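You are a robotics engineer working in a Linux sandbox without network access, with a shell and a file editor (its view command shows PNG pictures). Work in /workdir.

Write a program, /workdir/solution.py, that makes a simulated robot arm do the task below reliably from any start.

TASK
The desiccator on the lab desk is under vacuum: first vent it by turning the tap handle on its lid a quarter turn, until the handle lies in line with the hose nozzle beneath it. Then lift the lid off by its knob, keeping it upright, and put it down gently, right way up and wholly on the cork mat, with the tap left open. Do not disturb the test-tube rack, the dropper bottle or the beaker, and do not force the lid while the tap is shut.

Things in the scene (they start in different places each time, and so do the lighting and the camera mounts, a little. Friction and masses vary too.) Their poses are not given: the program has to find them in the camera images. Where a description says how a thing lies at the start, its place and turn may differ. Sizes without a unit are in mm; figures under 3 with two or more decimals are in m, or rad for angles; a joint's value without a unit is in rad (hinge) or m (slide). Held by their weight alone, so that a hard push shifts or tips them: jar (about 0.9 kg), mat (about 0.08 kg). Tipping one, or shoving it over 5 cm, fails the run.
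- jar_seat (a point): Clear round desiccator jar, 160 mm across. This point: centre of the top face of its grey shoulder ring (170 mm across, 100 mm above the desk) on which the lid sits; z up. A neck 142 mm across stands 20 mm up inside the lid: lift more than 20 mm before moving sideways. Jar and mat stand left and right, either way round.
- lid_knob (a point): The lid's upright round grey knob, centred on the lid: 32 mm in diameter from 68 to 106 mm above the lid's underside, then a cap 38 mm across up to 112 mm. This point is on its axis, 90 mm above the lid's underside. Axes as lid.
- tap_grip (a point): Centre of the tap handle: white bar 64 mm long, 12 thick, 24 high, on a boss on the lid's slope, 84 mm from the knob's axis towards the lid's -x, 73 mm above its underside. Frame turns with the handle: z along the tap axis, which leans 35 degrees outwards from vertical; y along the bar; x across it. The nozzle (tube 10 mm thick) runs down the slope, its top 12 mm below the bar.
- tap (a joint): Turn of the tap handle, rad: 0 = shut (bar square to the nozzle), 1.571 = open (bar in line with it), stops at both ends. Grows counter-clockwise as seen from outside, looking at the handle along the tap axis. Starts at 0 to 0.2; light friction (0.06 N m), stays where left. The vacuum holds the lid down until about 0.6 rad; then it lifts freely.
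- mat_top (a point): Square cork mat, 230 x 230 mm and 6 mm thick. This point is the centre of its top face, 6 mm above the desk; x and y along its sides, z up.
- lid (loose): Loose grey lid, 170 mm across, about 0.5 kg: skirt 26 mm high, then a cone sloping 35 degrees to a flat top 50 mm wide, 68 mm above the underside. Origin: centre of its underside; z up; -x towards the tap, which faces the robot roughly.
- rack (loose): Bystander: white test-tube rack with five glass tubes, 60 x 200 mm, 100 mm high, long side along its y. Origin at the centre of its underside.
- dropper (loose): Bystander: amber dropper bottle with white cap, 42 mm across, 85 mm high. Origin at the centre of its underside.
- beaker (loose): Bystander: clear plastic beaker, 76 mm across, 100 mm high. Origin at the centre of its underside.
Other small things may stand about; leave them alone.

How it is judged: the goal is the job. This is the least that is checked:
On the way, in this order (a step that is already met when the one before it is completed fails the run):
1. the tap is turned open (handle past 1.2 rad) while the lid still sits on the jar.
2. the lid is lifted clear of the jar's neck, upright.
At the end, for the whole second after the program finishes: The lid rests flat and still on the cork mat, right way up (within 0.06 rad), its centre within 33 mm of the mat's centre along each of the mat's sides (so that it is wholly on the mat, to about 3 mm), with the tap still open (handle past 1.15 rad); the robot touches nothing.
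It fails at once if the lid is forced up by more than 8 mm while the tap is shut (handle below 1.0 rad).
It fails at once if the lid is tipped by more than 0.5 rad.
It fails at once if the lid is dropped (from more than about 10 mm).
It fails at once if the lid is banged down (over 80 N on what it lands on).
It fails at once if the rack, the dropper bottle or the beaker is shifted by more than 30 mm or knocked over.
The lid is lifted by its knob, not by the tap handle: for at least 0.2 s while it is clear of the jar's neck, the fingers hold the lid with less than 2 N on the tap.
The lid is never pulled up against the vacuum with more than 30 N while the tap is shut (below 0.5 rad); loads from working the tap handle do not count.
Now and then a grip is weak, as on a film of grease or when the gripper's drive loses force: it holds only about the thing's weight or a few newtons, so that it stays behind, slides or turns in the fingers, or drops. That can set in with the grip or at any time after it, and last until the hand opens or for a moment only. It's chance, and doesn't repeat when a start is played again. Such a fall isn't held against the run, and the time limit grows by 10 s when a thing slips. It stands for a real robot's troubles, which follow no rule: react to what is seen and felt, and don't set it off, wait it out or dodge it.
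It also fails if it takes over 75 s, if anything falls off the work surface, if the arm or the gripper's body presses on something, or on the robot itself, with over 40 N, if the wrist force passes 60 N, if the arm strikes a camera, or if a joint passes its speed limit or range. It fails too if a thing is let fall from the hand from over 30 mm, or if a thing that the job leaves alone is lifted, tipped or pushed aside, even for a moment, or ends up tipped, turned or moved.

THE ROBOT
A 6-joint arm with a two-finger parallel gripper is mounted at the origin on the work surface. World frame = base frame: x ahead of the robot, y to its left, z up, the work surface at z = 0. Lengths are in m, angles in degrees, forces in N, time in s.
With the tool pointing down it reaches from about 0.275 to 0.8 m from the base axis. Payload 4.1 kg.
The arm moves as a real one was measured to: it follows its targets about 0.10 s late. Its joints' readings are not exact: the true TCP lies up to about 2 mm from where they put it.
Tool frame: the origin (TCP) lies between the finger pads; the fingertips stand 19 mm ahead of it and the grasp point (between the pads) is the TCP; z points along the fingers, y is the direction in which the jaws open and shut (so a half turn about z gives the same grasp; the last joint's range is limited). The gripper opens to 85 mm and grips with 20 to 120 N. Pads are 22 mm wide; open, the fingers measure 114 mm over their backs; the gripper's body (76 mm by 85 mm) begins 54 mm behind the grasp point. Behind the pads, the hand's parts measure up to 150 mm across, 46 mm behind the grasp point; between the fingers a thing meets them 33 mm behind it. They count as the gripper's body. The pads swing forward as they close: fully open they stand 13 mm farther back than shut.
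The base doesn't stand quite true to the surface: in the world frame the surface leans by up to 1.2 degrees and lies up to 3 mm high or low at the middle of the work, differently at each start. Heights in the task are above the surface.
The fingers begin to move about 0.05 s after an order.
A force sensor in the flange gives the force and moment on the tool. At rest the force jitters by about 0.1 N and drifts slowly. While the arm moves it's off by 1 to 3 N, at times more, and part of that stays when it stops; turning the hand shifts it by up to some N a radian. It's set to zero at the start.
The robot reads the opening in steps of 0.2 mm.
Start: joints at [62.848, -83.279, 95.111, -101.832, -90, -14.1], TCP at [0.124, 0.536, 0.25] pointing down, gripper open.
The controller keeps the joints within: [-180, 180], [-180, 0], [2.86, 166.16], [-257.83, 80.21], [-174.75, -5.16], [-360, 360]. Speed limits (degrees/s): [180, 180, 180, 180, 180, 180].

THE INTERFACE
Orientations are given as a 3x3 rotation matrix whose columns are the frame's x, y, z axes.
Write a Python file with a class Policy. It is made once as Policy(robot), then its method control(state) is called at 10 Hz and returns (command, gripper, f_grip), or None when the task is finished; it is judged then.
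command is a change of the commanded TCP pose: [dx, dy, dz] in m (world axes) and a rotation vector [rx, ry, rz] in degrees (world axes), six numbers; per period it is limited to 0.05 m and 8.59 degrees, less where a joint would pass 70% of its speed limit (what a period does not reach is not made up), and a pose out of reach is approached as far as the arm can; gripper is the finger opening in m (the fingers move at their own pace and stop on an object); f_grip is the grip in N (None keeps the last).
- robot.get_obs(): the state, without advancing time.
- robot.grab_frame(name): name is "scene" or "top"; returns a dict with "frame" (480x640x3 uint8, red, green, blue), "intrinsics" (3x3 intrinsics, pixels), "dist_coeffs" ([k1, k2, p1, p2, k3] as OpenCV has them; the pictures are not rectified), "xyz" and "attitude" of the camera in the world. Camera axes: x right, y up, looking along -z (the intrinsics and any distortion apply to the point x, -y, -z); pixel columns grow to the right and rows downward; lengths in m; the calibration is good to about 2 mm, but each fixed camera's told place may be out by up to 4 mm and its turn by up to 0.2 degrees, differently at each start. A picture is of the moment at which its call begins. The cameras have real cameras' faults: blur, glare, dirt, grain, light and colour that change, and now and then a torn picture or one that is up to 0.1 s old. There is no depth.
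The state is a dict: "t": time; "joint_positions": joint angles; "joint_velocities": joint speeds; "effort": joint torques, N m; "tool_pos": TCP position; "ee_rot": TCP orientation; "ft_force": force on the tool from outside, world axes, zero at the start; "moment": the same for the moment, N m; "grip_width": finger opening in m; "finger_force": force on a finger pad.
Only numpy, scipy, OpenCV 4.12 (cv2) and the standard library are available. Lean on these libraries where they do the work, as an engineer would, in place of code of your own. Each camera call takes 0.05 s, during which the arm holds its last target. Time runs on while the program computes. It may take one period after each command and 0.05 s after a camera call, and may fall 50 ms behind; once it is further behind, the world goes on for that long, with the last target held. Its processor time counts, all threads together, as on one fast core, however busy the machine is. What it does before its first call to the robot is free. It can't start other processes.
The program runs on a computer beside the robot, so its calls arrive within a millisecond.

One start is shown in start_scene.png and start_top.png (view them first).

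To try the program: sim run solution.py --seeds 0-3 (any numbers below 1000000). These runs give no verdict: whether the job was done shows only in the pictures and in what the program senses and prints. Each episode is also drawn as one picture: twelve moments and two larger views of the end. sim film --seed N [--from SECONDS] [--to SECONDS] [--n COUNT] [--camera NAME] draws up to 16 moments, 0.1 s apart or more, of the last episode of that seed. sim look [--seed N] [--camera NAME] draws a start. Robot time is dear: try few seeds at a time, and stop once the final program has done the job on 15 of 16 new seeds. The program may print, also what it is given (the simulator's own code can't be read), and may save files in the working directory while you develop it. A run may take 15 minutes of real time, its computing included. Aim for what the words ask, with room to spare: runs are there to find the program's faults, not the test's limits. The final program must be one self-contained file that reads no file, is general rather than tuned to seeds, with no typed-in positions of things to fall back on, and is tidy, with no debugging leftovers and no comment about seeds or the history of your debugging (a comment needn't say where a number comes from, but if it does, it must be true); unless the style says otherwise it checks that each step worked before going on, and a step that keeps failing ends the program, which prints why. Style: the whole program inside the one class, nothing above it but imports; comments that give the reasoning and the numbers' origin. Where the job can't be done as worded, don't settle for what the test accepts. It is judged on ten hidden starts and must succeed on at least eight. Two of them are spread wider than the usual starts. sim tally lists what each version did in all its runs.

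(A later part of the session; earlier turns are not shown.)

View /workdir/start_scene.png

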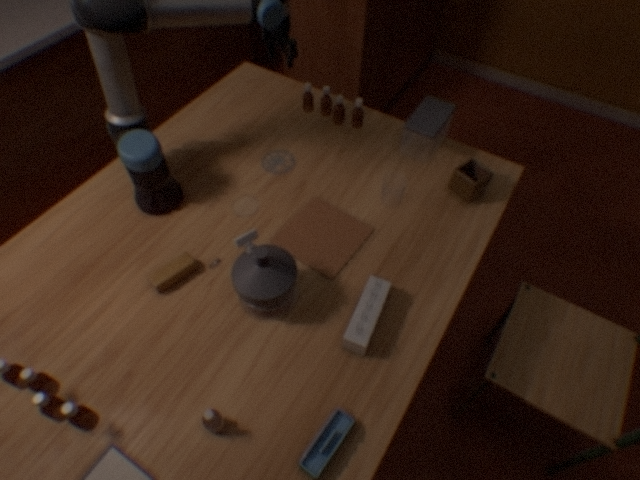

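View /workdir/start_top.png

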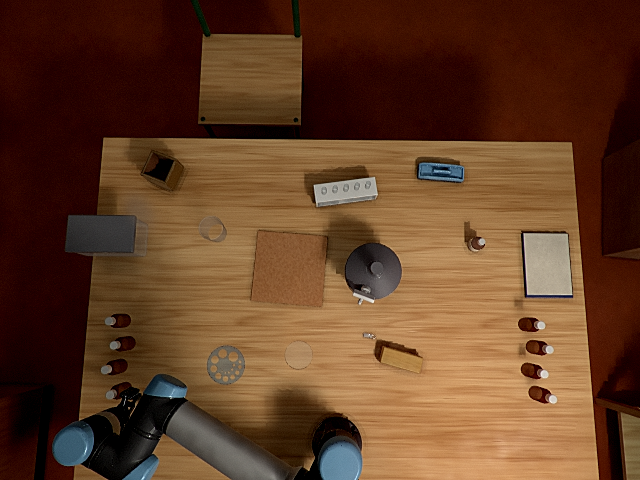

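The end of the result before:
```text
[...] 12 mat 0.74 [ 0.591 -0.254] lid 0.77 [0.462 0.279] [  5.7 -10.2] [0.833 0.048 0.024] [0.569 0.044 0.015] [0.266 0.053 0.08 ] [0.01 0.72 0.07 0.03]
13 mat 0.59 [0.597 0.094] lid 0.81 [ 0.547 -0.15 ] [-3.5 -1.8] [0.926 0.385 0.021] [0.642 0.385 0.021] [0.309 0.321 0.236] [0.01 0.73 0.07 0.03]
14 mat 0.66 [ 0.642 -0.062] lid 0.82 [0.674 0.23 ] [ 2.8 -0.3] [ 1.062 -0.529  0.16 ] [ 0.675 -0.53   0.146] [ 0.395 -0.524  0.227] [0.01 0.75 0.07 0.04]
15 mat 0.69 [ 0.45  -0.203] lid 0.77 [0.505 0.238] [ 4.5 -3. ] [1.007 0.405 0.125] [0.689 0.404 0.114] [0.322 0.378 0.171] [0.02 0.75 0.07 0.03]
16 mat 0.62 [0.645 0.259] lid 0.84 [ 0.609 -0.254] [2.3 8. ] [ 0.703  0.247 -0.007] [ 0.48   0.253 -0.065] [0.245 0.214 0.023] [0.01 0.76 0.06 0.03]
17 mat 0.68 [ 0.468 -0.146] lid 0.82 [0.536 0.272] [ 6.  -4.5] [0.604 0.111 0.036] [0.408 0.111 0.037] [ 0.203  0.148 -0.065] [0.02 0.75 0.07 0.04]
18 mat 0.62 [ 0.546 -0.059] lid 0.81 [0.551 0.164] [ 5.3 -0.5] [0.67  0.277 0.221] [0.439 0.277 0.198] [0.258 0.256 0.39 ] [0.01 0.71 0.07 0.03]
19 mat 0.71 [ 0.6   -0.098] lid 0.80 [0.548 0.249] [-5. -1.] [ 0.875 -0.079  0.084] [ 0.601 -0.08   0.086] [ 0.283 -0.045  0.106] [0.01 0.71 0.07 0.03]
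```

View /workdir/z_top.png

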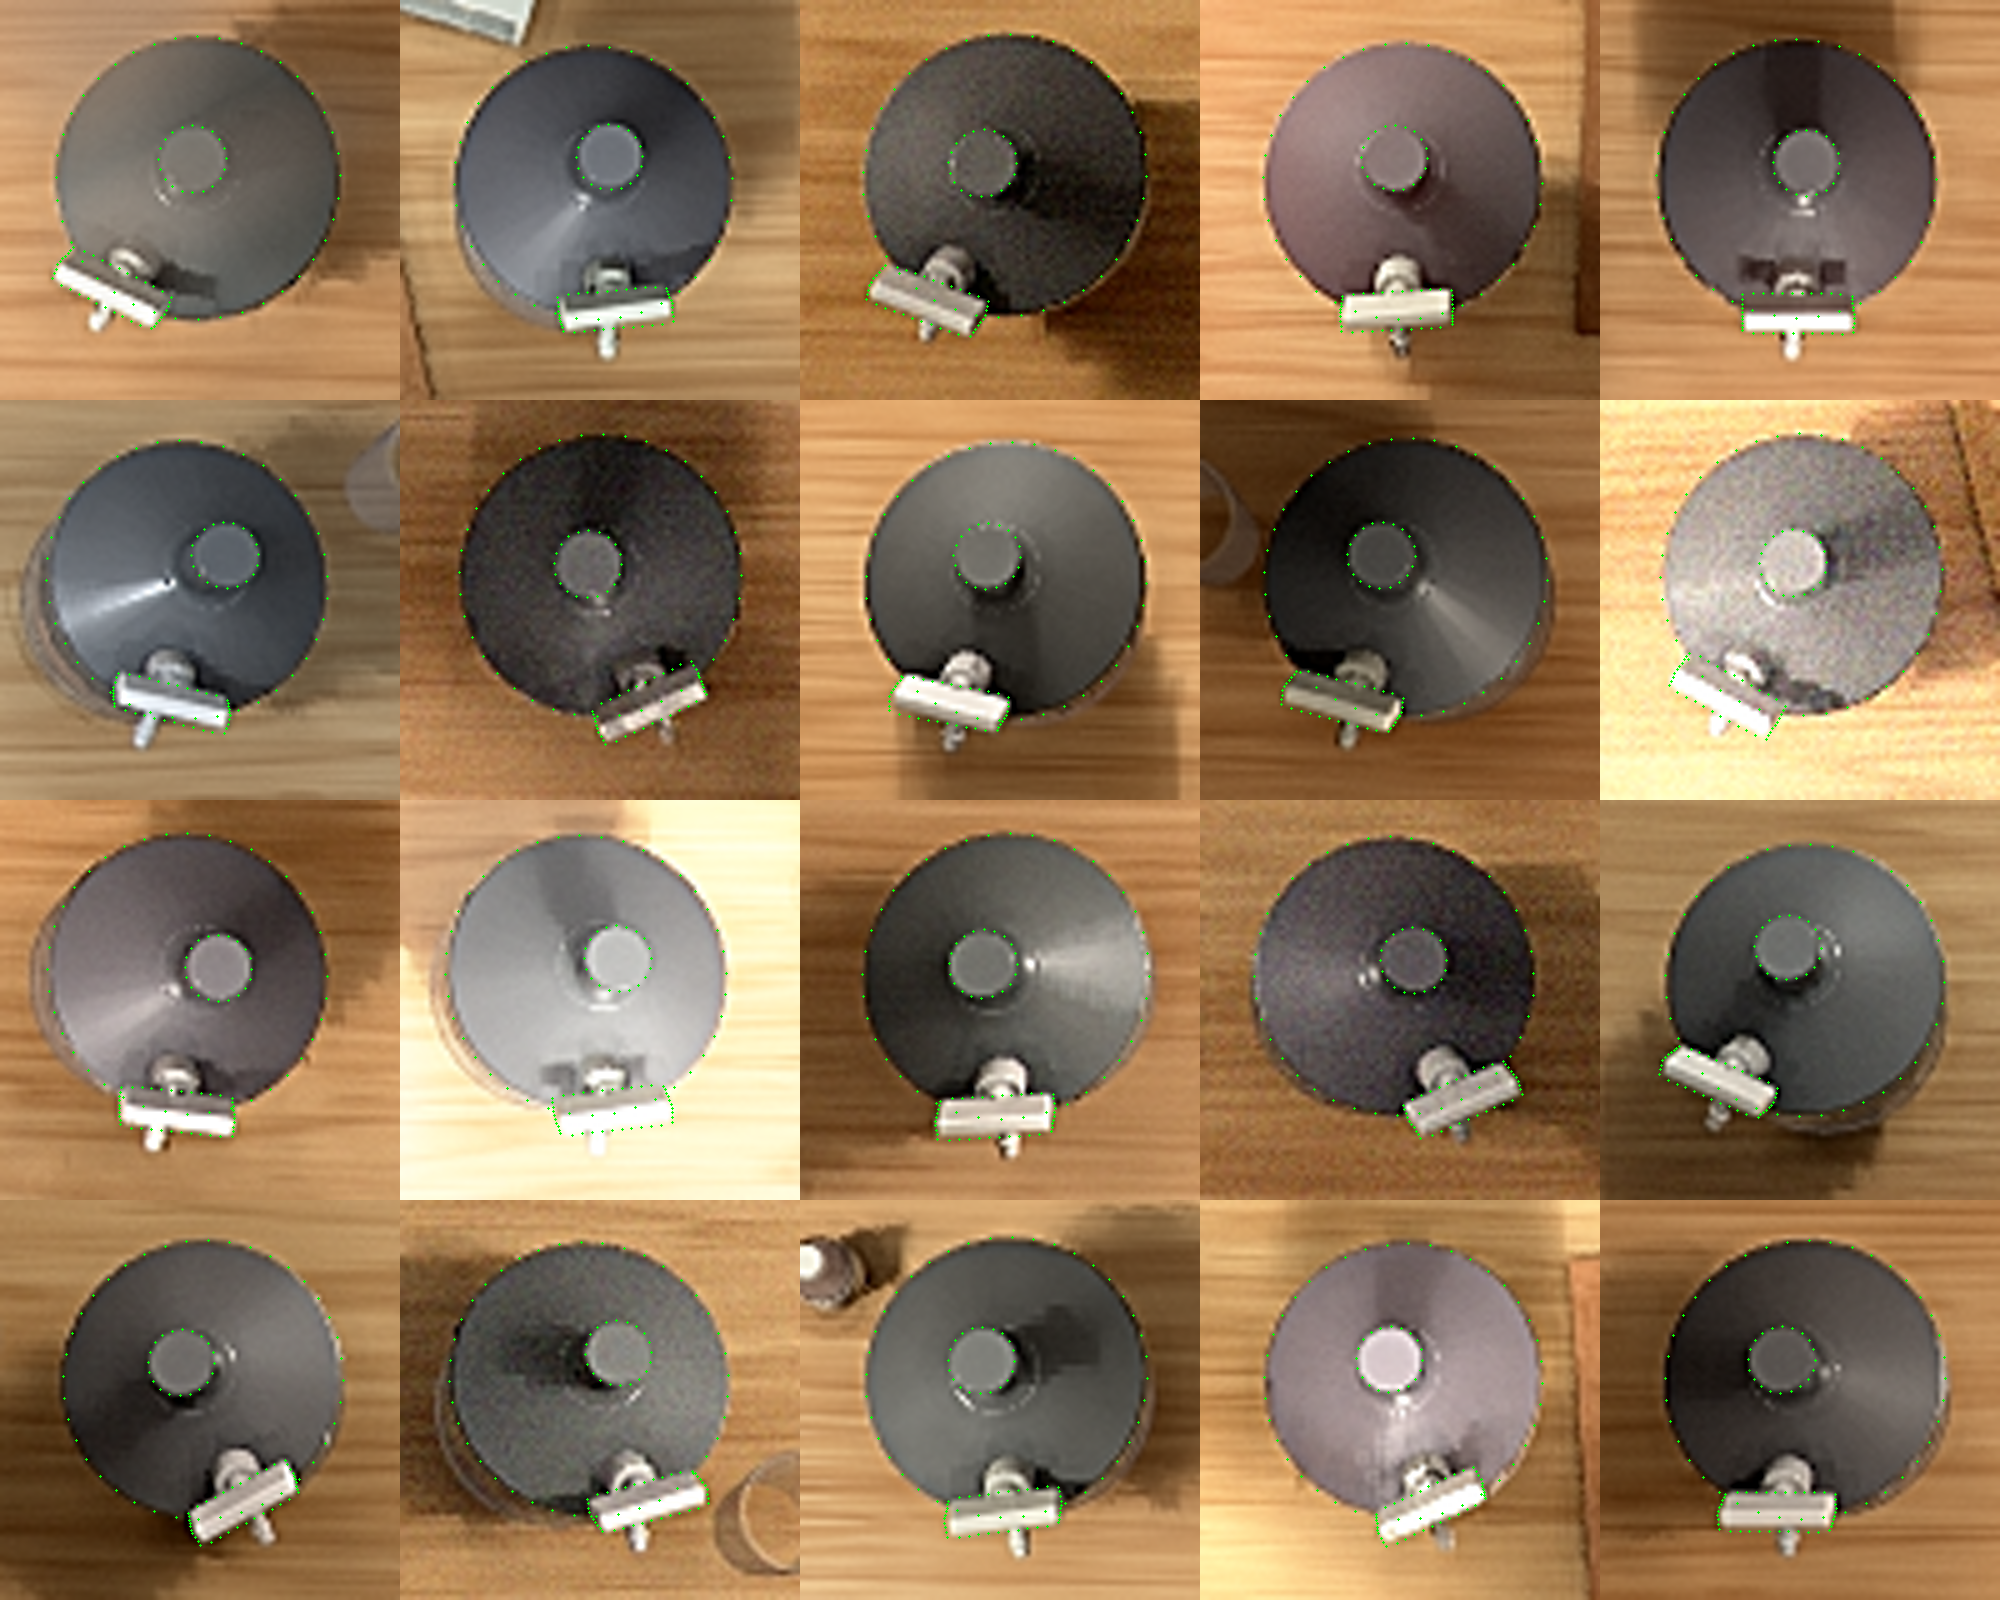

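```bash
cd /workdir; cat > mot.py <<'E'

    FLIP = np.array([[0.0, 1, 0], [1, 0, 0], [0, 0, -1]])
    def __init__(self, robot):
        self.robot = robot
        self.job = self._job()
        self.pos = None
        self.width, self.grip = 0.085, 20
        self.log=[]; self.tag=''

    def control(self, state):
        self.state = state
        if self.pos is None:
            self.pos, self.rot = state["tool_pos"].copy(), state["ee_rot"].copy()
        pos, rot = self.pos, self.rot
        try:
            next(self.job)
        except StopIteration:
            import pickle; pickle.dump(self.log,open('/workdir/log.pkl','wb'))
            return None
        self.log.append((self.tag,state,self.pos,self.rot,self.width))
        turn = Rotation.from_matrix(self.rot @ rot.T).as_rotvec(degrees=True)
        return np.r_[self.pos - pos, turn], self.width, self.grip

    def _wait(self, n):
        for _ in range(n): yield

    def _move(self, pos, rot=None, speed=0.25, settle=3):
        start, base = self.pos, self.rot
        turn = Rotation.from_matrix((base if rot is None else rot) @ base.T).as_rotvec()
        seconds = 1.57*max(np.linalg.norm(pos - start) / speed, np.linalg.norm(turn) / 1.35)
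        count = max(4, int(np.ceil(seconds / 0.1)))
        for share in (1 - np.cos(np.pi * np.arange(1, count + 1) / count)) / 2:
            self.pos = start + share * (pos - start)
            self.rot = Rotation.from_rotvec(share * turn).as_matrix() @ base
            yield
        yield from self._wait(settle)

    def _touch(self, step, thr):
        f0=self.state['ft_force'].copy()
        for i in range(80):
            if (self.state['ft_force']-f0)[2]>thr: return self.state['tool_pos'][2]
            self.pos=self.pos-step*self.UP
            yield

    def _feel(self, size):
        f0=self.state['ft_force'].copy(); y=self.rot[:,1]
        while self.width>size+0.0005:
            self.width-=0.001
            yield
            f=(self.state['ft_force']-f0)@y
            if abs(f)>0.7:
                o=-np.sign(-f)*(self.state['grip_width']-size)/2
                self.width+=0.004
                print('feel',o,f)
                return o*y
        return 0*y

    def _job(self):
        V=[self._view('top',6),self._view('scene',6)]
        _,mat,_=self._find_mat(V)
        _,L=self._find_lid(V,[.1])
        _,yaw,ang=self._find_tap(V[:1],L[:1],np.arange(-1.3,1.3,.04),[.1]); ang=np.clip(ang,0,.2)
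        lid=L[0].copy(); U=self.UP
        print(L,yaw,ang,mat)
        yield
        D=lambda a:self._turn('z',a)@self.FLIP
        self.width=0.014; self.tag='go'
        yield from self._move(self.pos+.03*U,settle=0)
        yield from self._move(lid+.17*U,D(yaw-np.pi/2),.35,settle=0)
        yield from self._move(lid+.143*U,settle=4)
        self.tag='touch'
        z=yield from self._touch(.0005,2.5)
        lid[2]=z-.131; print('z',lid[2])
        self.tag='up'
        yield from self._move(lid+.137*U,settle=0)
        self.width=.062
        yield from self._wait(5)
        yield from self._move(lid+.112*U,settle=4)
        self.tag='feel1'
        lid+=yield from self._feel(.038)
        self.width=.062;self.tag='turn'
        yield from self._move(lid+.112*U,D(yaw),settle=4)
        self.tag='feel2'
        lid+=yield from self._feel(.038)
        print('lid',lid,lid-L[0],lid-L[1])
        self.width=.055;self.tag='totap'
        yield from self._move(lid+.145*U,settle=0)
        c,A=self._tap_frame(lid,yaw,ang); n=A[:,2]
        self.width=.03
        yield from self._move(c+.05*n,A@self.FLIP,settle=0)
        yield from self._move(c+.010*n,speed=.08,settle=4)
        self.tag='feel3'
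        c=c+(yield from self._feel(.012))
        yield from self._move(c+.010*n)
        self.tag='close';self.width=0
        yield from self._wait(6)
        self.tag='vent'
        yield from self._move(self.pos,self._tap_frame(lid,yaw,1.57)[1]@self.FLIP)
        self.tag='open';self.width=.03
        yield from self._wait(5)
        yield from self._move(c+.06*n,settle=0)
        self.width=.06
        yield from self._move(c+.06*n+.03*U,settle=0)
        yield from self._move(lid+.15*U,D(yaw+np.pi/2),settle=0)
        yield from self._move(lid+.09*U,speed=.1,settle=4)
        self.tag='feel4'
        lid+=yield from self._feel(.038)
        yield from self._move(lid+.09*U)
        self.tag='grip';self.width=0;self.grip=60
        yield from self._wait(8)
        self.tag='lift'
        yield from self._move(lid+.095*U,speed=.01)
        yield from self._move(lid+.13*U,speed=.06)
        self.tag='carry'
        yield from self._move(np.r_[mat[:2],self.pos[2]],speed=.2)
        yield from self._move(mat+.106*U,speed=.15,settle=5)
        self.tag='land'
        yield from self._touch(.0005,4)
        yield from self._wait(5)
        self.tag='rel';self.width=.06
        yield from self._wait(6)
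        yield from self._move(self.pos+.15*U)
E
cat vis.py mot.py > dev.py; sim run dev.py --seeds 0
cat > pl.py <<'E'
import pickle,numpy as np,sys
from scipy.spatial.transform import Rotation as R
np.set_printoptions(suppress=True,linewidth=200,formatter={'float':'{:6.2f}'.format})
for tag,s,p,r,w in pickle.load(open(sys.argv[1],'rb')):
    if len(sys.argv)>2 and not float(sys.argv[2])<=s['t']<=float(sys.argv[3]): continue
    print('%5.1f %s z%.1f'%(s['t'],tag,s['tool_pos'][2]*1e3),'e',*((p-s['tool_pos'])*1e3).round(1),'r%.1f'%np.degrees(R.from_matrix(r@s['ee_rot'].T).magnitude()),'F',*s['ft_force'].round(1),'M',*(s['moment']@s['ee_rot']).round(2),'w %.1f %.1f ff %.1f'%(w*1e3,s['grip_width']*1e3,s['finger_force']))
E
python3 pl.py log.pkl 4 24
```

```bash
cd /workdir; python3 pl.py log.pkl 24 60; ls pics
```

```text
seed 0: ran (42.84 s, 0.74 s of it while the program computed)
  peaks (forces smoothed over 0.04 s; joint_speed as a share of its limit): {'wrist_N': 9.44, 'joint_speed': 0.45}
  printed:
    [array([0.53825, 0.07125, 0.1    ]), array([0.52925, 0.07425, 0.1    ])] -0.6043521118164056 0.16331192016601564 [ 0.519 -0.194  0.006]
    z 0.10382719376200197
    feel 0.002473000000000003 1.9684324855567021
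    feel -7.500000000000215e-05 -2.2982830563158396
    lid [0.53678305 0.06925766 0.10382719] [-0.00146695 -0.00199234  0.00382719] [ 0.00753305 -0.00499234  0.00382719]
    feel -0.002066 -1.1038973360989852
    feel 0.0014920000000000003 1.6632484545097828
seed 0 drawn, picture: /workdir/pics/film_21_0.png
1 run
  4.0 go z271.5 e 27.7 -31.5 -0.7 r7.5 F 5.8 -9.8 0.7 M -0.27 0.32 0.1 w 14.0 14.0 ff 0.0
  4.1 go z271.1 e 23.7 -26.9 -0.6 r6.4 F 5.5 -11.7 -0.7 M -0.25 0.34 0.1 w 14.0 14.0 ff 0.0
  4.2 go z270.8 e 19.4 -22.0 -0.5 r5.3 F 5.7 -11.5 0.8 M -0.27 0.38 0.1 w 14.0 14.0 ff 0.0
  4.3 go z270.5 e 14.9 -16.8 -0.4 r4.0 F 4.8 -11.7 -0.9 M -0.27 0.38 0.11 w 14.0 14.0 ff 0.0
  4.4 go z270.2 e 10.1 -11.4 -0.2 r2.8 F 5.5 -12.0 -0.2 M -0.27 0.42 0.11 w 14.0 14.0 ff 0.0
  4.5 go z270.1 e 5.3 -5.9 -0.1 r1.4 F 5.4 -10.9 -0.5 M -0.25 0.4 0.11 w 14.0 14.0 ff 0.0
  4.6 go z270.0 e 1.6 -1.8 -4.0 r0.5 F 5.4 -12.1 -0.3 M -0.26 0.42 0.11 w 14.0 14.0 ff 0.0
  4.7 go z269.0 e 0.2 -0.2 -12.5 r0.1 F 4.9 -12.1 0.5 M -0.25 0.4 0.12 w 14.0 14.0 ff 0.0
  4.8 go z264.4 e -0.1 0.0 -17.4 r0.0 F 5.0 -11.8 1.1 M -0.24 0.39 0.11 w 14.0 14.0 ff 0.0
  4.9 go z255.6 e -0.1 0.0 -12.6 r0.0 F 5.4 -11.6 0.8 M -0.25 0.37 0.11 w 14.0 14.0 ff 0.0
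  5.0 go z247.4 e 0.1 -0.0 -4.4 r0.0 F 5.1 -12.6 -0.2 M -0.23 0.4 0.12 w 14.0 14.0 ff 0.0
  5.1 go z243.6 e 0.1 -0.0 -0.6 r0.0 F 4.5 -12.3 -1.0 M -0.25 0.38 0.12 w 14.0 14.0 ff 0.0
  5.2 go z243.0 e 0.0 -0.0 -0.0 r0.0 F 4.7 -12.2 0.6 M -0.25 0.39 0.12 w 14.0 14.0 ff 0.0
  5.3 go z243.0 e 0.0 -0.0 0.0 r0.0 F 4.8 -12.3 0.7 M -0.25 0.38 0.12 w 14.0 14.0 ff 0.0
  5.4 touch z243.0 e 0.0 -0.0 -0.5 r0.0 F 4.4 -12.0 0.8 M -0.24 0.39 0.12 w 14.0 14.0 ff 0.0
  5.5 touch z242.9 e -0.0 -0.0 -0.9 r0.0 F 4.9 -12.4 0.2 M -0.24 0.39 0.12 w 14.0 14.0 ff 0.0
  5.6 touch z242.5 e -0.0 -0.0 -1.0 r0.0 F 4.7 -12.0 0.3 M -0.25 0.38 0.12 w 14.0 14.0 ff 0.0
  5.7 touch z242.0 e -0.0 0.0 -1.0 r0.0 F 5.4 -12.1 0.7 M -0.24 0.39 0.12 w 14.0 14.0 ff 0.0
  5.8 touch z241.5 e 0.0 -0.0 -1.0 r0.0 F 5.5 -12.1 0.3 M -0.23 0.38 0.12 w 14.0 14.0 ff 0.0
  5.9 touch z241.0 e 0.0 -0.0 -1.0 r0.0 F 5.3 -12.0 0.0 M -0.24 0.39 0.12 w 14.0 14.0 ff 0.0
  6.0 touch z240.5 e -0.0 -0.0 -1.0 r0.0 F 5.3 -12.0 0.4 M -0.24 0.38 0.12 w 14.0 14.0 ff 0.0
  6.1 touch z240.0 e -0.0 -0.0 -1.0 r0.0 F 5.0 -11.7 0.2 M -0.24 0.38 0.12 w 14.0 14.0 ff 0.0
  6.2 touch z239.5 e 0.0 -0.0 -1.0 r0.0 F 4.9 -11.5 -0.1 M -0.24 0.39 0.12 w 14.0 14.0 ff 0.0
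  6.3 touch z239.0 e -0.0 -0.0 -1.0 r0.0 F 5.4 -11.8 0.0 M -0.23 0.39 0.12 w 14.0 14.0 ff 0.0
  6.4 touch z238.5 e -0.0 -0.0 -1.0 r0.0 F 5.1 -11.6 0.1 M -0.23 0.39 0.11 w 14.0 14.0 ff 0.0
  6.5 touch z238.0 e -0.0 0.0 -1.0 r0.0 F 5.0 -11.9 0.4 M -0.24 0.39 0.12 w 14.0 14.0 ff 0.0
  6.6 touch z237.5 e -0.0 -0.0 -1.0 r0.0 F 5.2 -11.9 0.6 M -0.24 0.38 0.11 w 14.0 14.0 ff 0.0
  6.7 touch z237.0 e 0.0 -0.0 -1.0 r0.0 F 4.9 -11.5 0.3 M -0.24 0.38 0.11 w 14.0 14.0 ff 0.0
  6.8 touch z236.5 e -0.0 -0.0 -1.0 r0.0 F 4.8 -11.5 0.1 M -0.24 0.37 0.11 w 14.0 14.0 ff 0.0
  6.9 touch z236.0 e 0.0 -0.0 -1.0 r0.0 F 4.9 -11.5 0.3 M -0.23 0.38 0.12 w 14.0 14.0 ff 0.0
  7.0 touch z235.5 e -0.0 -0.0 -1.0 r0.0 F 4.9 -11.6 0.4 M -0.24 0.38 0.11 w 14.0 14.0 ff 0.0
  7.1 touch z235.0 e -0.0 -0.0 -1.0 r0.0 F 4.6 -11.5 3.0 M -0.21 0.26 0.1 w 14.0 14.0 ff 1.3
  7.2 up z234.8 e -0.1 -0.0 0.2 r0.0 F 1.9 -11.1 8.3 M -0.6 -0.44 0.09 w 14.0 14.0 ff 4.0
  7.3 up z234.9 e -0.0 -0.0 2.5 r0.1 F 2.5 -11.9 5.6 M -0.59 -0.23 0.09 w 14.0 14.0 ff 2.7
  7.4 up z235.5 e 0.0 -0.0 4.3 r0.0 F 4.9 -11.7 -0.5 M -0.24 0.4 0.12 w 14.0 14.0 ff 0.0
  7.5 up z237.7 e 0.0 -0.0 3.2 r0.0 F 5.5 -10.8 -0.2 M -0.23 0.39 0.12 w 14.0 14.0 ff 0.0
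  7.6 up z239.7 e -0.0 -0.0 1.1 r0.0 F 5.4 -11.6 -0.5 M -0.23 0.39 0.12 w 62.0 14.0 ff 0.0
  7.7 up z240.7 e -0.0 -0.0 0.1 r0.0 F 5.3 -11.5 -0.5 M -0.24 0.38 0.11 w 62.0 19.8 ff 0.0
  7.8 up z240.8 e -0.0 0.0 -0.0 r0.0 F 5.5 -11.6 -0.5 M -0.23 0.38 0.11 w 62.0 34.7 ff 0.0
  7.9 up z240.8 e 0.0 -0.0 0.0 r0.0 F 5.5 -11.3 -0.5 M -0.23 0.39 0.11 w 62.0 49.7 ff 0.0
  8.0 up z240.8 e 0.0 0.0 -0.0 r0.0 F 5.2 -11.3 -0.6 M -0.22 0.39 0.12 w 62.0 61.7 ff 0.0
  8.1 up z240.8 e 0.0 -0.0 -3.7 r0.0 F 5.5 -11.5 -0.3 M -0.23 0.39 0.12 w 62.0 61.9 ff 0.0
  8.2 up z240.0 e -0.1 0.0 -11.7 r0.0 F 5.0 -11.8 0.5 M -0.25 0.39 0.12 w 62.0 61.9 ff 0.0
  8.3 up z235.6 e -0.1 0.0 -16.1 r0.0 F 4.7 -12.3 1.8 M -0.24 0.4 0.12 w 62.0 61.9 ff 0.0
  8.4 up z227.5 e -0.1 0.0 -11.7 r0.0 F 4.4 -12.1 0.4 M -0.24 0.39 0.11 w 62.0 61.9 ff 0.0
  8.5 up z219.9 e 0.1 -0.0 -4.1 r0.0 F 5.2 -11.5 -0.3 M -0.23 0.37 0.12 w 62.0 61.9 ff 0.0
  8.6 up z216.4 e 0.1 0.0 -0.6 r0.0 F 4.7 -12.4 -0.2 M -0.24 0.38 0.12 w 62.0 61.9 ff 0.0
  8.7 up z215.9 e 0.0 -0.0 -0.0 r0.0 F 4.9 -12.1 0.4 M -0.24 0.39 0.12 w 62.0 61.9 ff 0.0
  8.8 up z215.8 e 0.0 -0.0 0.0 r0.0 F 5.1 -11.9 0.5 M -0.24 0.39 0.11 w 62.0 61.9 ff 0.0
  8.9 feel1 z215.8 e -0.0 -0.0 -0.0 r0.0 F 5.3 -12.0 0.2 M -0.24 0.38 0.12 w 61.0 61.9 ff 0.0
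  9.0 feel1 z215.8 e 0.0 -0.0 0.0 r0.0 F 5.0 -11.8 0.4 M -0.24 0.38 0.11 w 60.0 61.0 ff 0.0
  9.1 feel1 z215.8 e -0.0 0.0 -0.0 r0.0 F 4.9 -11.6 0.5 M -0.24 0.38 0.12 w 59.0 60.0 ff 0.0
  9.2 feel1 z215.8 e 0.0 -0.0 0.0 r0.0 F 4.8 -11.9 0.3 M -0.24 0.39 0.12 w 58.0 59.1 ff 0.0
  9.3 feel1 z215.8 e 0.0 -0.0 -0.0 r0.0 F 5.1 -11.8 0.2 M -0.24 0.38 0.12 w 57.0 58.0 ff 0.0
  9.4 feel1 z215.8 e 0.0 -0.0 -0.0 r0.0 F 4.8 -11.9 0.7 M -0.25 0.39 0.11 w 56.0 57.1 ff 0.0
  9.5 feel1 z215.8 e 0.0 -0.0 -0.0 r0.0 F 5.0 -11.9 0.2 M -0.24 0.39 0.12 w 55.0 56.0 ff 0.0
  9.6 feel1 z215.8 e 0.0 -0.0 -0.0 r0.0 F 5.2 -12.1 0.2 M -0.25 0.39 0.11 w 54.0 54.9 ff 0.0
  9.7 feel1 z215.8 e 0.0 -0.0 -0.0 r0.0 F 4.3 -11.8 0.3 M -0.25 0.38 0.12 w 53.0 54.1 ff 0.0
  9.8 feel1 z215.8 e -0.0 -0.0 -0.0 r0.0 F 5.0 -12.2 0.5 M -0.24 0.38 0.11 w 52.0 53.0 ff 0.0
  9.9 feel1 z215.8 e 0.0 -0.0 -0.0 r0.0 F 5.2 -11.9 0.2 M -0.24 0.39 0.12 w 51.0 52.1 ff 0.0
 10.0 feel1 z215.8 e 0.0 -0.0 -0.0 r0.0 F 4.7 -12.0 0.5 M -0.24 0.39 0.12 w 50.0 51.0 ff 0.0
 10.1 feel1 z215.8 e -0.0 -0.0 -0.0 r0.0 F 4.7 -11.8 0.5 M -0.24 0.38 0.12 w 49.0 49.9 ff 0.0
 10.2 feel1 z215.8 e 0.0 -0.0 -0.0 r0.0 F 5.1 -12.1 0.6 M -0.24 0.39 0.11 w 48.0 49.1 ff 0.0
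 10.3 feel1 z215.8 e -0.0 -0.0 -0.0 r0.0 F 5.0 -12.0 0.3 M -0.25 0.38 0.11 w 47.0 48.0 ff 0.0
 10.4 feel1 z215.8 e -0.0 -0.0 -0.0 r0.0 F 5.0 -11.8 0.6 M -0.25 0.39 0.12 w 46.0 47.1 ff 0.0
 10.5 feel1 z215.8 e 0.0 -0.0 -0.0 r0.0 F 5.1 -11.9 0.4 M -0.24 0.39 0.12 w 45.0 46.0 ff 0.0
 10.6 feel1 z215.8 e 0.0 -0.0 -0.0 r0.0 F 4.7 -12.2 0.2 M -0.24 0.39 0.12 w 44.0 45.1 ff 0.0
 10.7 feel1 z215.8 e 0.0 -0.0 -0.0 r0.0 F 5.0 -12.2 0.5 M -0.24 0.38 0.12 w 43.0 44.0 ff 0.0
 10.8 turn z215.9 e 0.0 0.1 -0.0 r0.6 F 3.7 -13.2 1.8 M -0.75 0.27 0.13 w 62.0 42.9 ff 0.9
 10.9 turn z215.9 e -0.0 -0.0 -0.0 r2.3 F 5.1 -12.1 0.3 M -0.24 0.37 0.12 w 62.0 48.8 ff 0.0
 11.0 turn z215.8 e -0.1 -0.1 -0.0 r4.4 F 5.2 -12.0 0.4 M -0.24 0.38 0.12 w 62.0 61.7 ff 0.0
 11.1 turn z215.8 e -0.1 -0.2 -0.0 r6.5 F 4.3 -11.8 0.6 M -0.24 0.37 0.12 w 62.0 61.9 ff 0.0
 11.2 turn z215.8 e -0.1 -0.2 -0.0 r8.5 F 5.3 -11.0 -0.2 M -0.27 0.35 0.12 w 62.0 61.9 ff 0.0
 11.3 turn z215.8 e -0.2 -0.2 -0.0 r10.2 F 5.3 -10.0 -0.2 M -0.25 0.32 0.1 w 62.0 61.9 ff 0.0
 11.4 turn z215.8 e -0.2 -0.3 0.0 r11.7 F 5.9 -10.7 -0.9 M -0.26 0.31 0.1 w 62.0 61.9 ff 0.0
 11.5 turn z215.8 e -0.2 -0.3 -0.0 r12.8 F 6.5 -9.7 -0.7 M -0.26 0.3 0.09 w 62.0 61.9 ff 0.0
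 11.6 turn z215.8 e -0.2 -0.3 -0.0 r13.6 F 6.0 -8.9 1.6 M -0.26 0.25 0.08 w 62.0 61.9 ff 0.0
 11.7 turn z215.8 e -0.2 -0.3 -0.0 r14.0 F 6.7 -8.8 0.2 M -0.27 0.23 0.08 w 62.0 61.9 ff 0.0
 11.8 turn z215.8 e -0.2 -0.3 -0.0 r14.1 F 5.8 -7.2 0.3 M -0.26 0.19 0.06 w 62.0 61.9 ff 0.0
 11.9 turn z215.8 e -0.2 -0.3 -0.0 r13.7 F 6.8 -5.3 -0.1 M -0.24 0.15 0.06 w 62.0 61.9 ff 0.0
 12.0 turn z215.8 e -0.2 -0.3 -0.0 r13.0 F 5.4 -4.3 -0.1 M -0.21 0.13 0.05 w 62.0 61.9 ff 0.0
 12.1 turn z215.8 e -0.2 -0.3 -0.0 r11.9 F 5.8 -3.7 -0.5 M -0.21 0.1 0.04 w 62.0 61.9 ff 0.0
 12.2 turn z215.8 e -0.2 -0.2 -0.0 r10.5 F 4.8 -2.0 0.0 M -0.17 0.08 0.03 w 62.0 61.9 ff 0.0
 12.3 turn z215.8 e -0.1 -0.2 -0.0 r8.8 F 4.3 -1.6 0.4 M -0.15 0.06 0.03 w 62.0 61.9 ff 0.0
 12.4 turn z215.8 e -0.1 -0.2 -0.0 r6.9 F 3.2 -0.6 0.4 M -0.14 0.06 0.03 w 62.0 61.9 ff 0.0
 12.5 turn z215.8 e -0.1 -0.1 -0.0 r4.8 F 3.4 -0.8 0.2 M -0.12 0.04 0.02 w 62.0 61.9 ff 0.0
 12.6 turn z215.8 e -0.0 -0.1 -0.0 r2.5 F 2.7 -0.7 0.4 M -0.12 0.04 0.02 w 62.0 61.9 ff 0.0
 12.7 turn z215.8 e -0.0 -0.0 -0.0 r0.8 F 2.9 -0.8 0.5 M -0.1 0.03 0.02 w 62.0 61.9 ff 0.0
 12.8 turn z215.8 e -0.0 -0.0 0.0 r0.2 F 3.0 -0.6 0.3 M -0.12 0.04 0.02 w 62.0 61.9 ff 0.0
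 12.9 turn z215.8 e 0.0 -0.0 -0.0 r0.0 F 3.0 -0.8 0.1 M -0.11 0.03 0.02 w 62.0 61.9 ff 0.0
 13.0 turn z215.8 e 0.0 -0.0 0.0 r0.0 F 3.0 -0.7 0.4 M -0.12 0.03 0.02 w 62.0 61.9 ff 0.0
 13.1 feel2 z215.8 e 0.0 -0.0 -0.0 r0.0 F 3.3 -0.8 0.3 M -0.12 0.04 0.02 w 61.0 61.9 ff 0.0
 13.2 feel2 z215.8 e 0.0 -0.0 -0.0 r0.0 F 3.1 -0.9 0.3 M -0.12 0.03 0.02 w 60.0 61.0 ff 0.0
 13.3 feel2 z215.8 e 0.0 0.0 -0.0 r0.0 F 2.9 -0.6 0.2 M -0.12 0.03 0.01 w 59.0 60.0 ff 0.0
 13.4 feel2 z215.8 e 0.0 -0.0 -0.0 r0.0 F 2.8 -0.7 0.0 M -0.11 0.03 0.02 w 58.0 59.1 ff 0.0
 13.5 feel2 z215.8 e -0.0 -0.0 0.0 r0.0 F 2.7 -1.0 0.3 M -0.11 0.03 0.02 w 57.0 58.0 ff 0.0
 13.6 feel2 z215.8 e 0.0 -0.0 -0.0 r0.0 F 3.1 -1.0 -0.1 M -0.11 0.03 0.02 w 56.0 57.1 ff 0.0
 13.7 feel2 z215.8 e 0.0 -0.0 0.0 r0.0 F 3.2 -0.9 0.2 M -0.12 0.03 0.02 w 55.0 56.0 ff 0.0
 13.8 feel2 z215.8 e -0.0 -0.0 0.0 r0.0 F 3.0 -0.8 -0.0 M -0.11 0.03 0.02 w 54.0 54.9 ff 0.0
 13.9 feel2 z215.8 e 0.0 -0.0 -0.0 r0.0 F 2.8 -0.8 0.2 M -0.11 0.03 0.02 w 53.0 54.1 ff 0.0
 14.0 feel2 z215.8 e 0.0 -0.0 0.0 r0.0 F 2.9 -0.6 0.2 M -0.11 0.03 0.02 w 52.0 53.0 ff 0.0
 14.1 feel2 z215.8 e -0.0 -0.0 0.0 r0.0 F 3.1 -0.9 -0.2 M -0.11 0.04 0.02 w 51.0 52.1 ff 0.0
 14.2 feel2 z215.8 e 0.0 -0.0 0.0 r0.0 F 3.1 -0.7 0.3 M -0.11 0.03 0.02 w 50.0 51.0 ff 0.0
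 14.3 feel2 z215.8 e 0.0 -0.0 0.0 r0.0 F 2.7 -0.9 0.1 M -0.11 0.03 0.02 w 49.0 49.9 ff 0.0
 14.4 feel2 z215.8 e -0.0 -0.0 -0.0 r0.0 F 3.0 -0.7 0.2 M -0.12 0.03 0.02 w 48.0 49.1 ff 0.0
 14.5 feel2 z215.8 e 0.0 -0.0 -0.0 r0.0 F 2.9 -0.9 0.1 M -0.1 0.03 0.01 w 47.0 48.0 ff 0.0
 14.6 feel2 z215.8 e 0.0 -0.0 -0.0 r0.0 F 2.8 -1.0 -0.1 M -0.1 0.03 0.02 w 46.0 47.1 ff 0.0
 14.7 feel2 z215.8 e 0.0 -0.0 -0.0 r0.0 F 2.9 -0.9 -0.2 M -0.11 0.03 0.02 w 45.0 46.0 ff 0.0
 14.8 feel2 z215.8 e 0.0 -0.0 -0.0 r0.0 F 2.8 -1.1 0.2 M -0.11 0.03 0.02 w 44.0 45.1 ff 0.0
 14.9 feel2 z215.8 e -0.0 -0.0 -0.0 r0.0 F 2.8 -1.2 0.1 M -0.11 0.03 0.02 w 43.0 44.0 ff 0.0
 15.0 feel2 z215.8 e -0.0 -0.0 0.0 r0.0 F 2.7 -0.8 -0.1 M -0.11 0.03 0.01 w 42.0 42.9 ff 0.0
 15.1 feel2 z215.8 e 0.0 -0.0 -0.0 r0.0 F 2.8 -0.6 -0.1 M -0.11 0.03 0.01 w 41.0 42.1 ff 0.0
 15.2 feel2 z215.8 e -0.0 -0.0 -0.0 r0.0 F 3.1 -0.7 0.1 M -0.11 0.03 0.02 w 40.0 41.0 ff 0.0
 15.3 feel2 z215.8 e 0.0 -0.0 -0.0 r0.0 F 2.7 -0.8 0.1 M -0.11 0.03 0.01 w 39.0 40.1 ff 0.0
 15.4 feel2 z215.8 e 0.0 -0.0 -0.0 r0.0 F 2.6 -0.8 0.2 M -0.11 0.03 0.02 w 38.0 39.0 ff 0.0
 15.5 totap z215.8 e 0.1 -0.1 4.8 r0.0 F 1.0 -0.0 1.9 M 0.46 -0.05 0.02 w 55.0 38.2 ff 1.0
 15.6 totap z216.9 e 0.1 -0.0 15.4 r0.0 F 3.6 -1.1 -0.9 M -0.12 0.03 0.02 w 55.0 43.8 ff 0.0
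 15.7 totap z222.7 e 0.1 0.0 21.3 r0.1 F 3.4 -0.9 -0.8 M -0.1 0.01 0.02 w 55.0 54.9 ff 0.0
 15.8 totap z233.4 e -0.0 0.0 15.4 r0.0 F 2.8 -0.4 -0.8 M -0.1 0.01 0.02 w 55.0 54.9 ff 0.0
 15.9 totap z243.5 e -3.7 2.5 4.2 r1.3 F 2.9 -0.5 -0.1 M -0.11 0.03 0.02 w 30.0 54.9 ff 0.0
 16.0 totap z247.7 e -12.9 8.9 -3.5 r4.9 F 3.6 -2.2 0.1 M -0.19 0.01 0.01 w 30.0 49.1 ff 0.0
 16.1 totap z246.8 e -23.5 16.2 -7.6 r8.9 F 4.7 -1.9 -0.2 M -0.23 0.01 0.01 w 30.0 34.2 ff 0.0
 16.2 totap z243.3 e -31.1 21.3 -10.0 r11.8 F 4.5 -2.5 -0.2 M -0.09 0.03 0.01 w 30.0 30.1 ff 0.0
 16.3 totap z238.2 e -34.1 23.0 -10.9 r13.0 F 4.3 -2.5 -0.0 M 0.12 0.06 0.01 w 30.0 30.1 ff 0.0
 16.4 totap z232.3 e -31.9 21.3 -10.0 r12.1 F 1.2 -2.3 -0.5 M 0.37 0.11 0.01 w 30.0 30.1 ff 0.0
 16.5 totap z226.6 e -24.8 16.3 -7.6 r9.4 F 1.6 -0.1 -0.8 M 0.63 0.15 0.01 w 30.0 30.1 ff 0.0
 16.6 totap z221.8 e -13.8 9.0 -4.0 r5.3 F 1.7 -0.0 -0.7 M 0.85 0.15 -0.0 w 30.0 30.1 ff 0.0
 16.7 totap z218.8 e -3.5 2.2 -2.3 r1.8 F 1.3 0.1 -1.3 M 0.98 0.16 -0.0 w 30.0 30.1 ff 0.0
 16.8 totap z217.5 e 2.1 -1.6 -4.5 r0.3 F 2.3 -0.4 -0.9 M 0.93 0.17 -0.0 w 30.0 30.1 ff 0.0
 16.9 totap z215.9 e 4.6 -3.3 -8.2 r0.0 F 1.8 -1.2 -0.9 M 0.85 0.15 -0.01 w 30.0 30.1 ff 0.0
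 17.0 totap z212.3 e 6.2 -4.4 -10.9 r0.0 F 1.4 -0.9 0.7 M 0.86 0.16 -0.0 w 30.0 30.1 ff 0.0
 17.1 totap z207.0 e 6.7 -4.8 -11.9 r0.0 F 2.0 0.3 -0.1 M 0.87 0.16 -0.0 w 30.0 30.1 ff 0.0
 17.2 totap z200.9 e 6.3 -4.4 -11.0 r0.0 F 1.8 -1.0 -0.4 M 0.86 0.14 -0.01 w 30.0 30.1 ff 0.0
 17.3 totap z194.8 e 4.9 -3.4 -8.6 r0.0 F 1.9 -1.0 -1.1 M 0.86 0.15 -0.01 w 30.0 30.1 ff 0.0
 17.4 totap z189.7 e 2.8 -1.9 -4.7 r0.0 F 1.5 -1.3 -1.4 M 0.87 0.13 -0.01 w 30.0 30.1 ff 0.0
 17.5 totap z186.5 e 0.9 -0.6 -1.4 r0.0 F 1.9 -0.5 -1.1 M 0.87 0.15 -0.01 w 30.0 30.1 ff 0.0
 17.6 totap z185.2 e 0.2 -0.1 -0.2 r0.0 F 1.9 -0.6 -1.3 M 0.88 0.16 -0.01 w 30.0 30.1 ff 0.0
 17.7 totap z185.0 e 0.0 0.0 0.0 r0.0 F 1.1 -0.6 -0.8 M 0.88 0.15 -0.01 w 30.0 30.1 ff 0.0
 17.8 totap z185.0 e 0.0 0.0 0.0 r0.0 F 1.3 -0.2 -1.0 M 0.88 0.15 -0.0 w 30.0 30.1 ff 0.0
 17.9 feel3 z185.0 e 0.0 -0.0 -0.0 r0.0 F 1.3 -0.6 -1.0 M 0.88 0.15 -0.01 w 29.0 30.1 ff 0.0
 18.0 feel3 z185.0 e -0.0 -0.0 -0.0 r0.0 F 1.4 -0.4 -1.0 M 0.88 0.15 -0.01 w 28.0 29.0 ff 0.0
 18.1 feel3 z185.0 e 0.0 -0.0 -0.0 r0.0 F 1.4 -0.6 -0.6 M 0.88 0.16 -0.01 w 27.0 28.1 ff 0.0
 18.2 feel3 z185.0 e 0.0 -0.0 0.0 r0.0 F 1.5 -0.6 -1.2 M 0.88 0.16 -0.01 w 26.0 27.0 ff 0.0
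 18.3 feel3 z185.0 e 0.0 -0.0 -0.0 r0.0 F 1.4 -0.7 -1.1 M 0.88 0.16 -0.01 w 25.0 25.9 ff 0.0
 18.4 feel3 z185.0 e 0.0 -0.0 -0.0 r0.0 F 1.6 -0.4 -1.2 M 0.88 0.15 -0.01 w 24.0 25.1 ff 0.0
 18.5 feel3 z185.0 e 0.0 -0.0 -0.0 r0.0 F 1.4 -0.5 -1.0 M 0.88 0.16 -0.01 w 23.0 24.0 ff 0.0
 18.6 feel3 z185.0 e 0.0 -0.0 -0.0 r0.0 F 1.0 -0.7 -0.6 M 0.87 0.16 -0.0 w 22.0 23.1 ff 0.0
 18.7 feel3 z185.0 e 0.0 -0.0 0.0 r0.0 F 1.3 -0.6 -0.9 M 0.88 0.15 -0.01 w 21.0 22.0 ff 0.0
 18.8 feel3 z185.0 e 0.0 -0.0 -0.0 r0.0 F 1.1 -0.6 -1.3 M 0.88 0.16 -0.01 w 20.0 20.9 ff 0.0
 18.9 feel3 z185.0 e 0.0 -0.0 -0.0 r0.0 F 1.5 -0.9 -0.7 M 0.88 0.16 -0.0 w 19.0 20.1 ff 0.0
 19.0 feel3 z185.0 e 0.0 -0.0 -0.0 r0.0 F 1.2 -0.6 -1.2 M 0.88 0.15 -0.01 w 18.0 19.0 ff 0.0
 19.1 feel3 z185.0 e 0.0 -0.0 -0.0 r0.0 F 1.1 -0.6 -1.2 M 0.88 0.15 -0.01 w 17.0 18.1 ff 0.0
 19.2 feel3 z185.0 e 0.0 -0.0 -0.0 r0.0 F 1.2 -0.3 -0.9 M 0.88 0.16 -0.01 w 16.0 17.0 ff 0.0
 19.3 feel3 z185.0 e -0.2 0.1 -0.1 r0.0 F 0.5 -0.1 -1.6 M 1.13 0.15 -0.0 w 20.0 16.1 ff 0.5
 19.4 feel3 z185.0 e -0.7 0.3 -0.5 r0.0 F 1.4 -0.5 -1.0 M 0.87 0.15 -0.01 w 20.0 19.8 ff 0.0
 19.5 feel3 z184.8 e -1.0 0.4 -0.8 r0.0 F 1.8 -0.8 -0.6 M 0.86 0.16 -0.0 w 20.0 20.1 ff 0.0
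 19.6 feel3 z184.4 e -0.7 0.3 -0.5 r0.0 F 1.8 0.1 -0.4 M 0.85 0.17 0.0 w 20.0 20.1 ff 0.0
 19.7 feel3 z184.0 e -0.3 0.1 -0.2 r0.0 F 1.7 -0.7 -0.4 M 0.86 0.16 0.0 w 20.0 20.1 ff 0.0
 19.8 feel3 z183.9 e -0.0 0.0 -0.0 r0.0 F 2.2 -0.4 -0.6 M 0.86 0.16 -0.01 w 20.0 20.1 ff 0.0
 19.9 feel3 z183.9 e -0.0 -0.0 -0.0 r0.0 F 2.1 -0.5 -0.5 M 0.85 0.16 -0.0 w 20.0 20.1 ff 0.0
 20.0 close z183.9 e -0.0 0.0 -0.0 r0.0 F 2.0 -0.6 -0.2 M 0.85 0.16 -0.0 w 0.0 20.1 ff 0.0
 20.1 close z184.0 e -0.1 0.0 -0.2 r0.0 F 4.1 -2.2 6.6 M -0.99 -0.07 -0.09 w 0.0 14.2 ff 13.4
 20.2 close z184.7 e -0.5 0.1 -0.9 r0.1 F 4.6 -1.9 6.0 M -0.63 0.02 -0.07 w 0.0 11.6 ff 38.5
 20.3 close z184.7 e -0.5 0.1 -0.9 r0.1 F 4.9 -2.2 5.8 M -0.62 0.03 -0.07 w 0.0 11.6 ff 38.5
 20.4 close z184.7 e -0.5 0.1 -0.9 r0.1 F 4.9 -1.7 5.6 M -0.62 0.03 -0.07 w 0.0 11.6 ff 38.5
 20.5 close z184.7 e -0.5 0.1 -0.9 r0.1 F 4.7 -2.1 5.9 M -0.62 0.04 -0.08 w 0.0 11.6 ff 38.5
 20.6 vent z184.7 e -0.5 0.1 -0.9 r0.8 F 4.9 -2.4 5.7 M -0.62 0.04 -0.07 w 0.0 11.6 ff 38.5
 20.7 vent z184.7 e -0.5 0.1 -0.9 r2.6 F 3.8 -1.9 5.6 M -0.52 0.0 0.02 w 0.0 11.6 ff 38.6
 20.8 vent z184.7 e -0.5 0.1 -0.9 r5.0 F 3.9 -2.2 6.0 M -0.48 -0.04 0.05 w 0.0 11.6 ff 38.6
 20.9 vent z184.7 e -0.5 0.1 -0.9 r7.3 F 3.4 -2.4 5.2 M -0.49 -0.05 0.05 w 0.0 11.6 ff 38.5
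 21.0 vent z184.7 e -0.5 0.1 -0.9 r9.4 F 2.7 -2.2 5.0 M -0.48 -0.12 0.06 w 0.0 11.6 ff 38.5
 21.1 vent z184.7 e -0.5 0.2 -0.9 r11.2 F 2.5 -1.0 5.1 M -0.42 -0.19 0.06 w 0.0 11.6 ff 38.5
 21.2 vent z184.7 e -0.5 0.2 -0.9 r12.6 F 2.0 -1.9 4.7 M -0.31 -0.3 0.06 w 0.0 11.6 ff 38.6
 21.3 vent z184.7 e -0.4 0.2 -0.9 r13.6 F 0.3 -2.1 4.5 M -0.17 -0.39 0.06 w 0.0 11.6 ff 38.8
 21.4 vent z184.7 e -0.4 0.2 -0.9 r14.1 F -2.5 -1.8 4.2 M 0.04 -0.46 0.07 w 0.0 11.6 ff 38.9
 21.5 vent z184.7 e -0.4 0.2 -0.8 r14.1 F -4.0 -2.2 4.1 M 0.22 -0.52 0.07 w 0.0 11.6 ff 39.0
 21.6 vent z184.7 e -0.4 0.2 -0.8 r13.7 F -4.8 -1.8 3.0 M 0.45 -0.5 0.08 w 0.0 11.6 ff 39.2
 21.7 vent z184.7 e -0.4 0.2 -0.8 r12.8 F -6.2 -3.3 3.3 M 0.64 -0.5 0.08 w 0.0 11.6 ff 39.3
 21.8 vent z184.7 e -0.3 0.3 -0.8 r11.4 F -6.9 -4.2 3.6 M 0.86 -0.44 0.08 w 0.0 11.6 ff 39.4
 21.9 vent z184.7 e -0.4 0.2 -0.8 r9.7 F -6.9 -3.9 2.9 M 0.63 -0.35 0.09 w 0.0 11.6 ff 39.3
 22.0 vent z184.7 e -0.4 0.2 -0.8 r7.7 F -7.5 -5.1 2.4 M 0.55 -0.32 0.09 w 0.0 11.6 ff 39.3
 22.1 vent z184.7 e -0.4 0.2 -0.8 r5.4 F -6.7 -5.3 1.7 M 0.48 -0.3 0.07 w 0.0 11.6 ff 39.3
 22.2 vent z184.7 e -0.4 0.2 -0.8 r2.9 F -7.9 -5.5 1.9 M 0.44 -0.28 0.08 w 0.0 11.6 ff 39.3
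 22.3 vent z184.7 e -0.4 0.2 -0.8 r1.0 F -6.9 -5.6 1.4 M 0.39 -0.28 0.08 w 0.0 11.6 ff 39.3
 22.4 vent z184.7 e -0.4 0.2 -0.9 r0.3 F -7.1 -5.6 1.4 M 0.37 -0.28 0.08 w 0.0 11.6 ff 39.3
 22.5 vent z184.7 e -0.4 0.2 -0.8 r0.2 F -7.0 -6.1 1.5 M 0.38 -0.28 0.08 w 0.0 11.6 ff 39.3
 22.6 open z184.7 e -0.4 0.2 -0.8 r0.1 F -7.3 -5.9 1.5 M 0.39 -0.28 0.07 w 30.0 11.6 ff 39.3
 22.7 open z184.5 e -0.3 0.2 -0.7 r0.1 F -8.3 -7.4 0.3 M 1.03 0.35 0.04 w 30.0 17.4 ff 1.9
 22.8 open z184.0 e -0.0 0.0 -0.1 r0.0 F -6.5 -4.0 -4.3 M 0.23 1.12 0.01 w 30.0 29.6 ff 0.0
 22.9 open z183.9 e 0.0 -0.0 -0.0 r0.0 F -6.6 -3.9 -4.0 M 0.23 1.09 0.02 w 30.0 30.1 ff 0.0
 23.0 open z183.9 e -0.0 -0.0 -0.0 r0.0 F -6.4 -3.9 -4.1 M 0.23 1.09 0.02 w 30.0 30.1 ff 0.0
 23.1 open z183.9 e -3.5 2.4 6.0 r0.0 F -6.7 -3.9 -4.4 M 0.23 1.09 0.01 w 30.0 30.1 ff 0.0
 23.2 open z185.2 e -10.8 7.6 19.2 r0.0 F -6.9 -4.9 -4.6 M 0.25 1.1 0.02 w 30.0 30.1 ff 0.0
 23.3 open z192.2 e -15.0 10.5 26.6 r0.1 F -5.8 -4.6 -5.7 M 0.23 1.1 0.01 w 30.0 30.1 ff 0.0
 23.4 open z205.6 e -11.1 7.6 19.2 r0.0 F -6.9 -3.9 -5.1 M 0.23 1.09 0.02 w 30.0 30.1 ff 0.0
 23.5 open z218.2 e -4.2 2.6 11.0 r0.0 F -6.4 -3.8 -4.1 M 0.23 1.08 0.01 w 60.0 30.1 ff 0.0
 23.6 open z225.0 e -0.8 0.3 14.8 r0.0 F -7.6 -4.4 -4.6 M 0.26 1.12 0.01 w 60.0 36.0 ff 0.0
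 23.7 open z231.0 e -0.0 0.0 19.4 r0.0 F -6.8 -4.0 -5.7 M 0.22 1.16 0.02 w 60.0 50.6 ff 0.0
 23.8 open z240.8 e -0.1 -0.0 14.0 r0.0 F -6.2 -4.4 -4.6 M 0.23 1.11 0.02 w 60.0 60.0 ff 0.0
 23.9 open z249.9 e 3.6 -2.6 4.8 r1.4 F -5.7 -4.2 -4.0 M 0.23 1.07 0.02 w 60.0 60.0 ff 0.0
```

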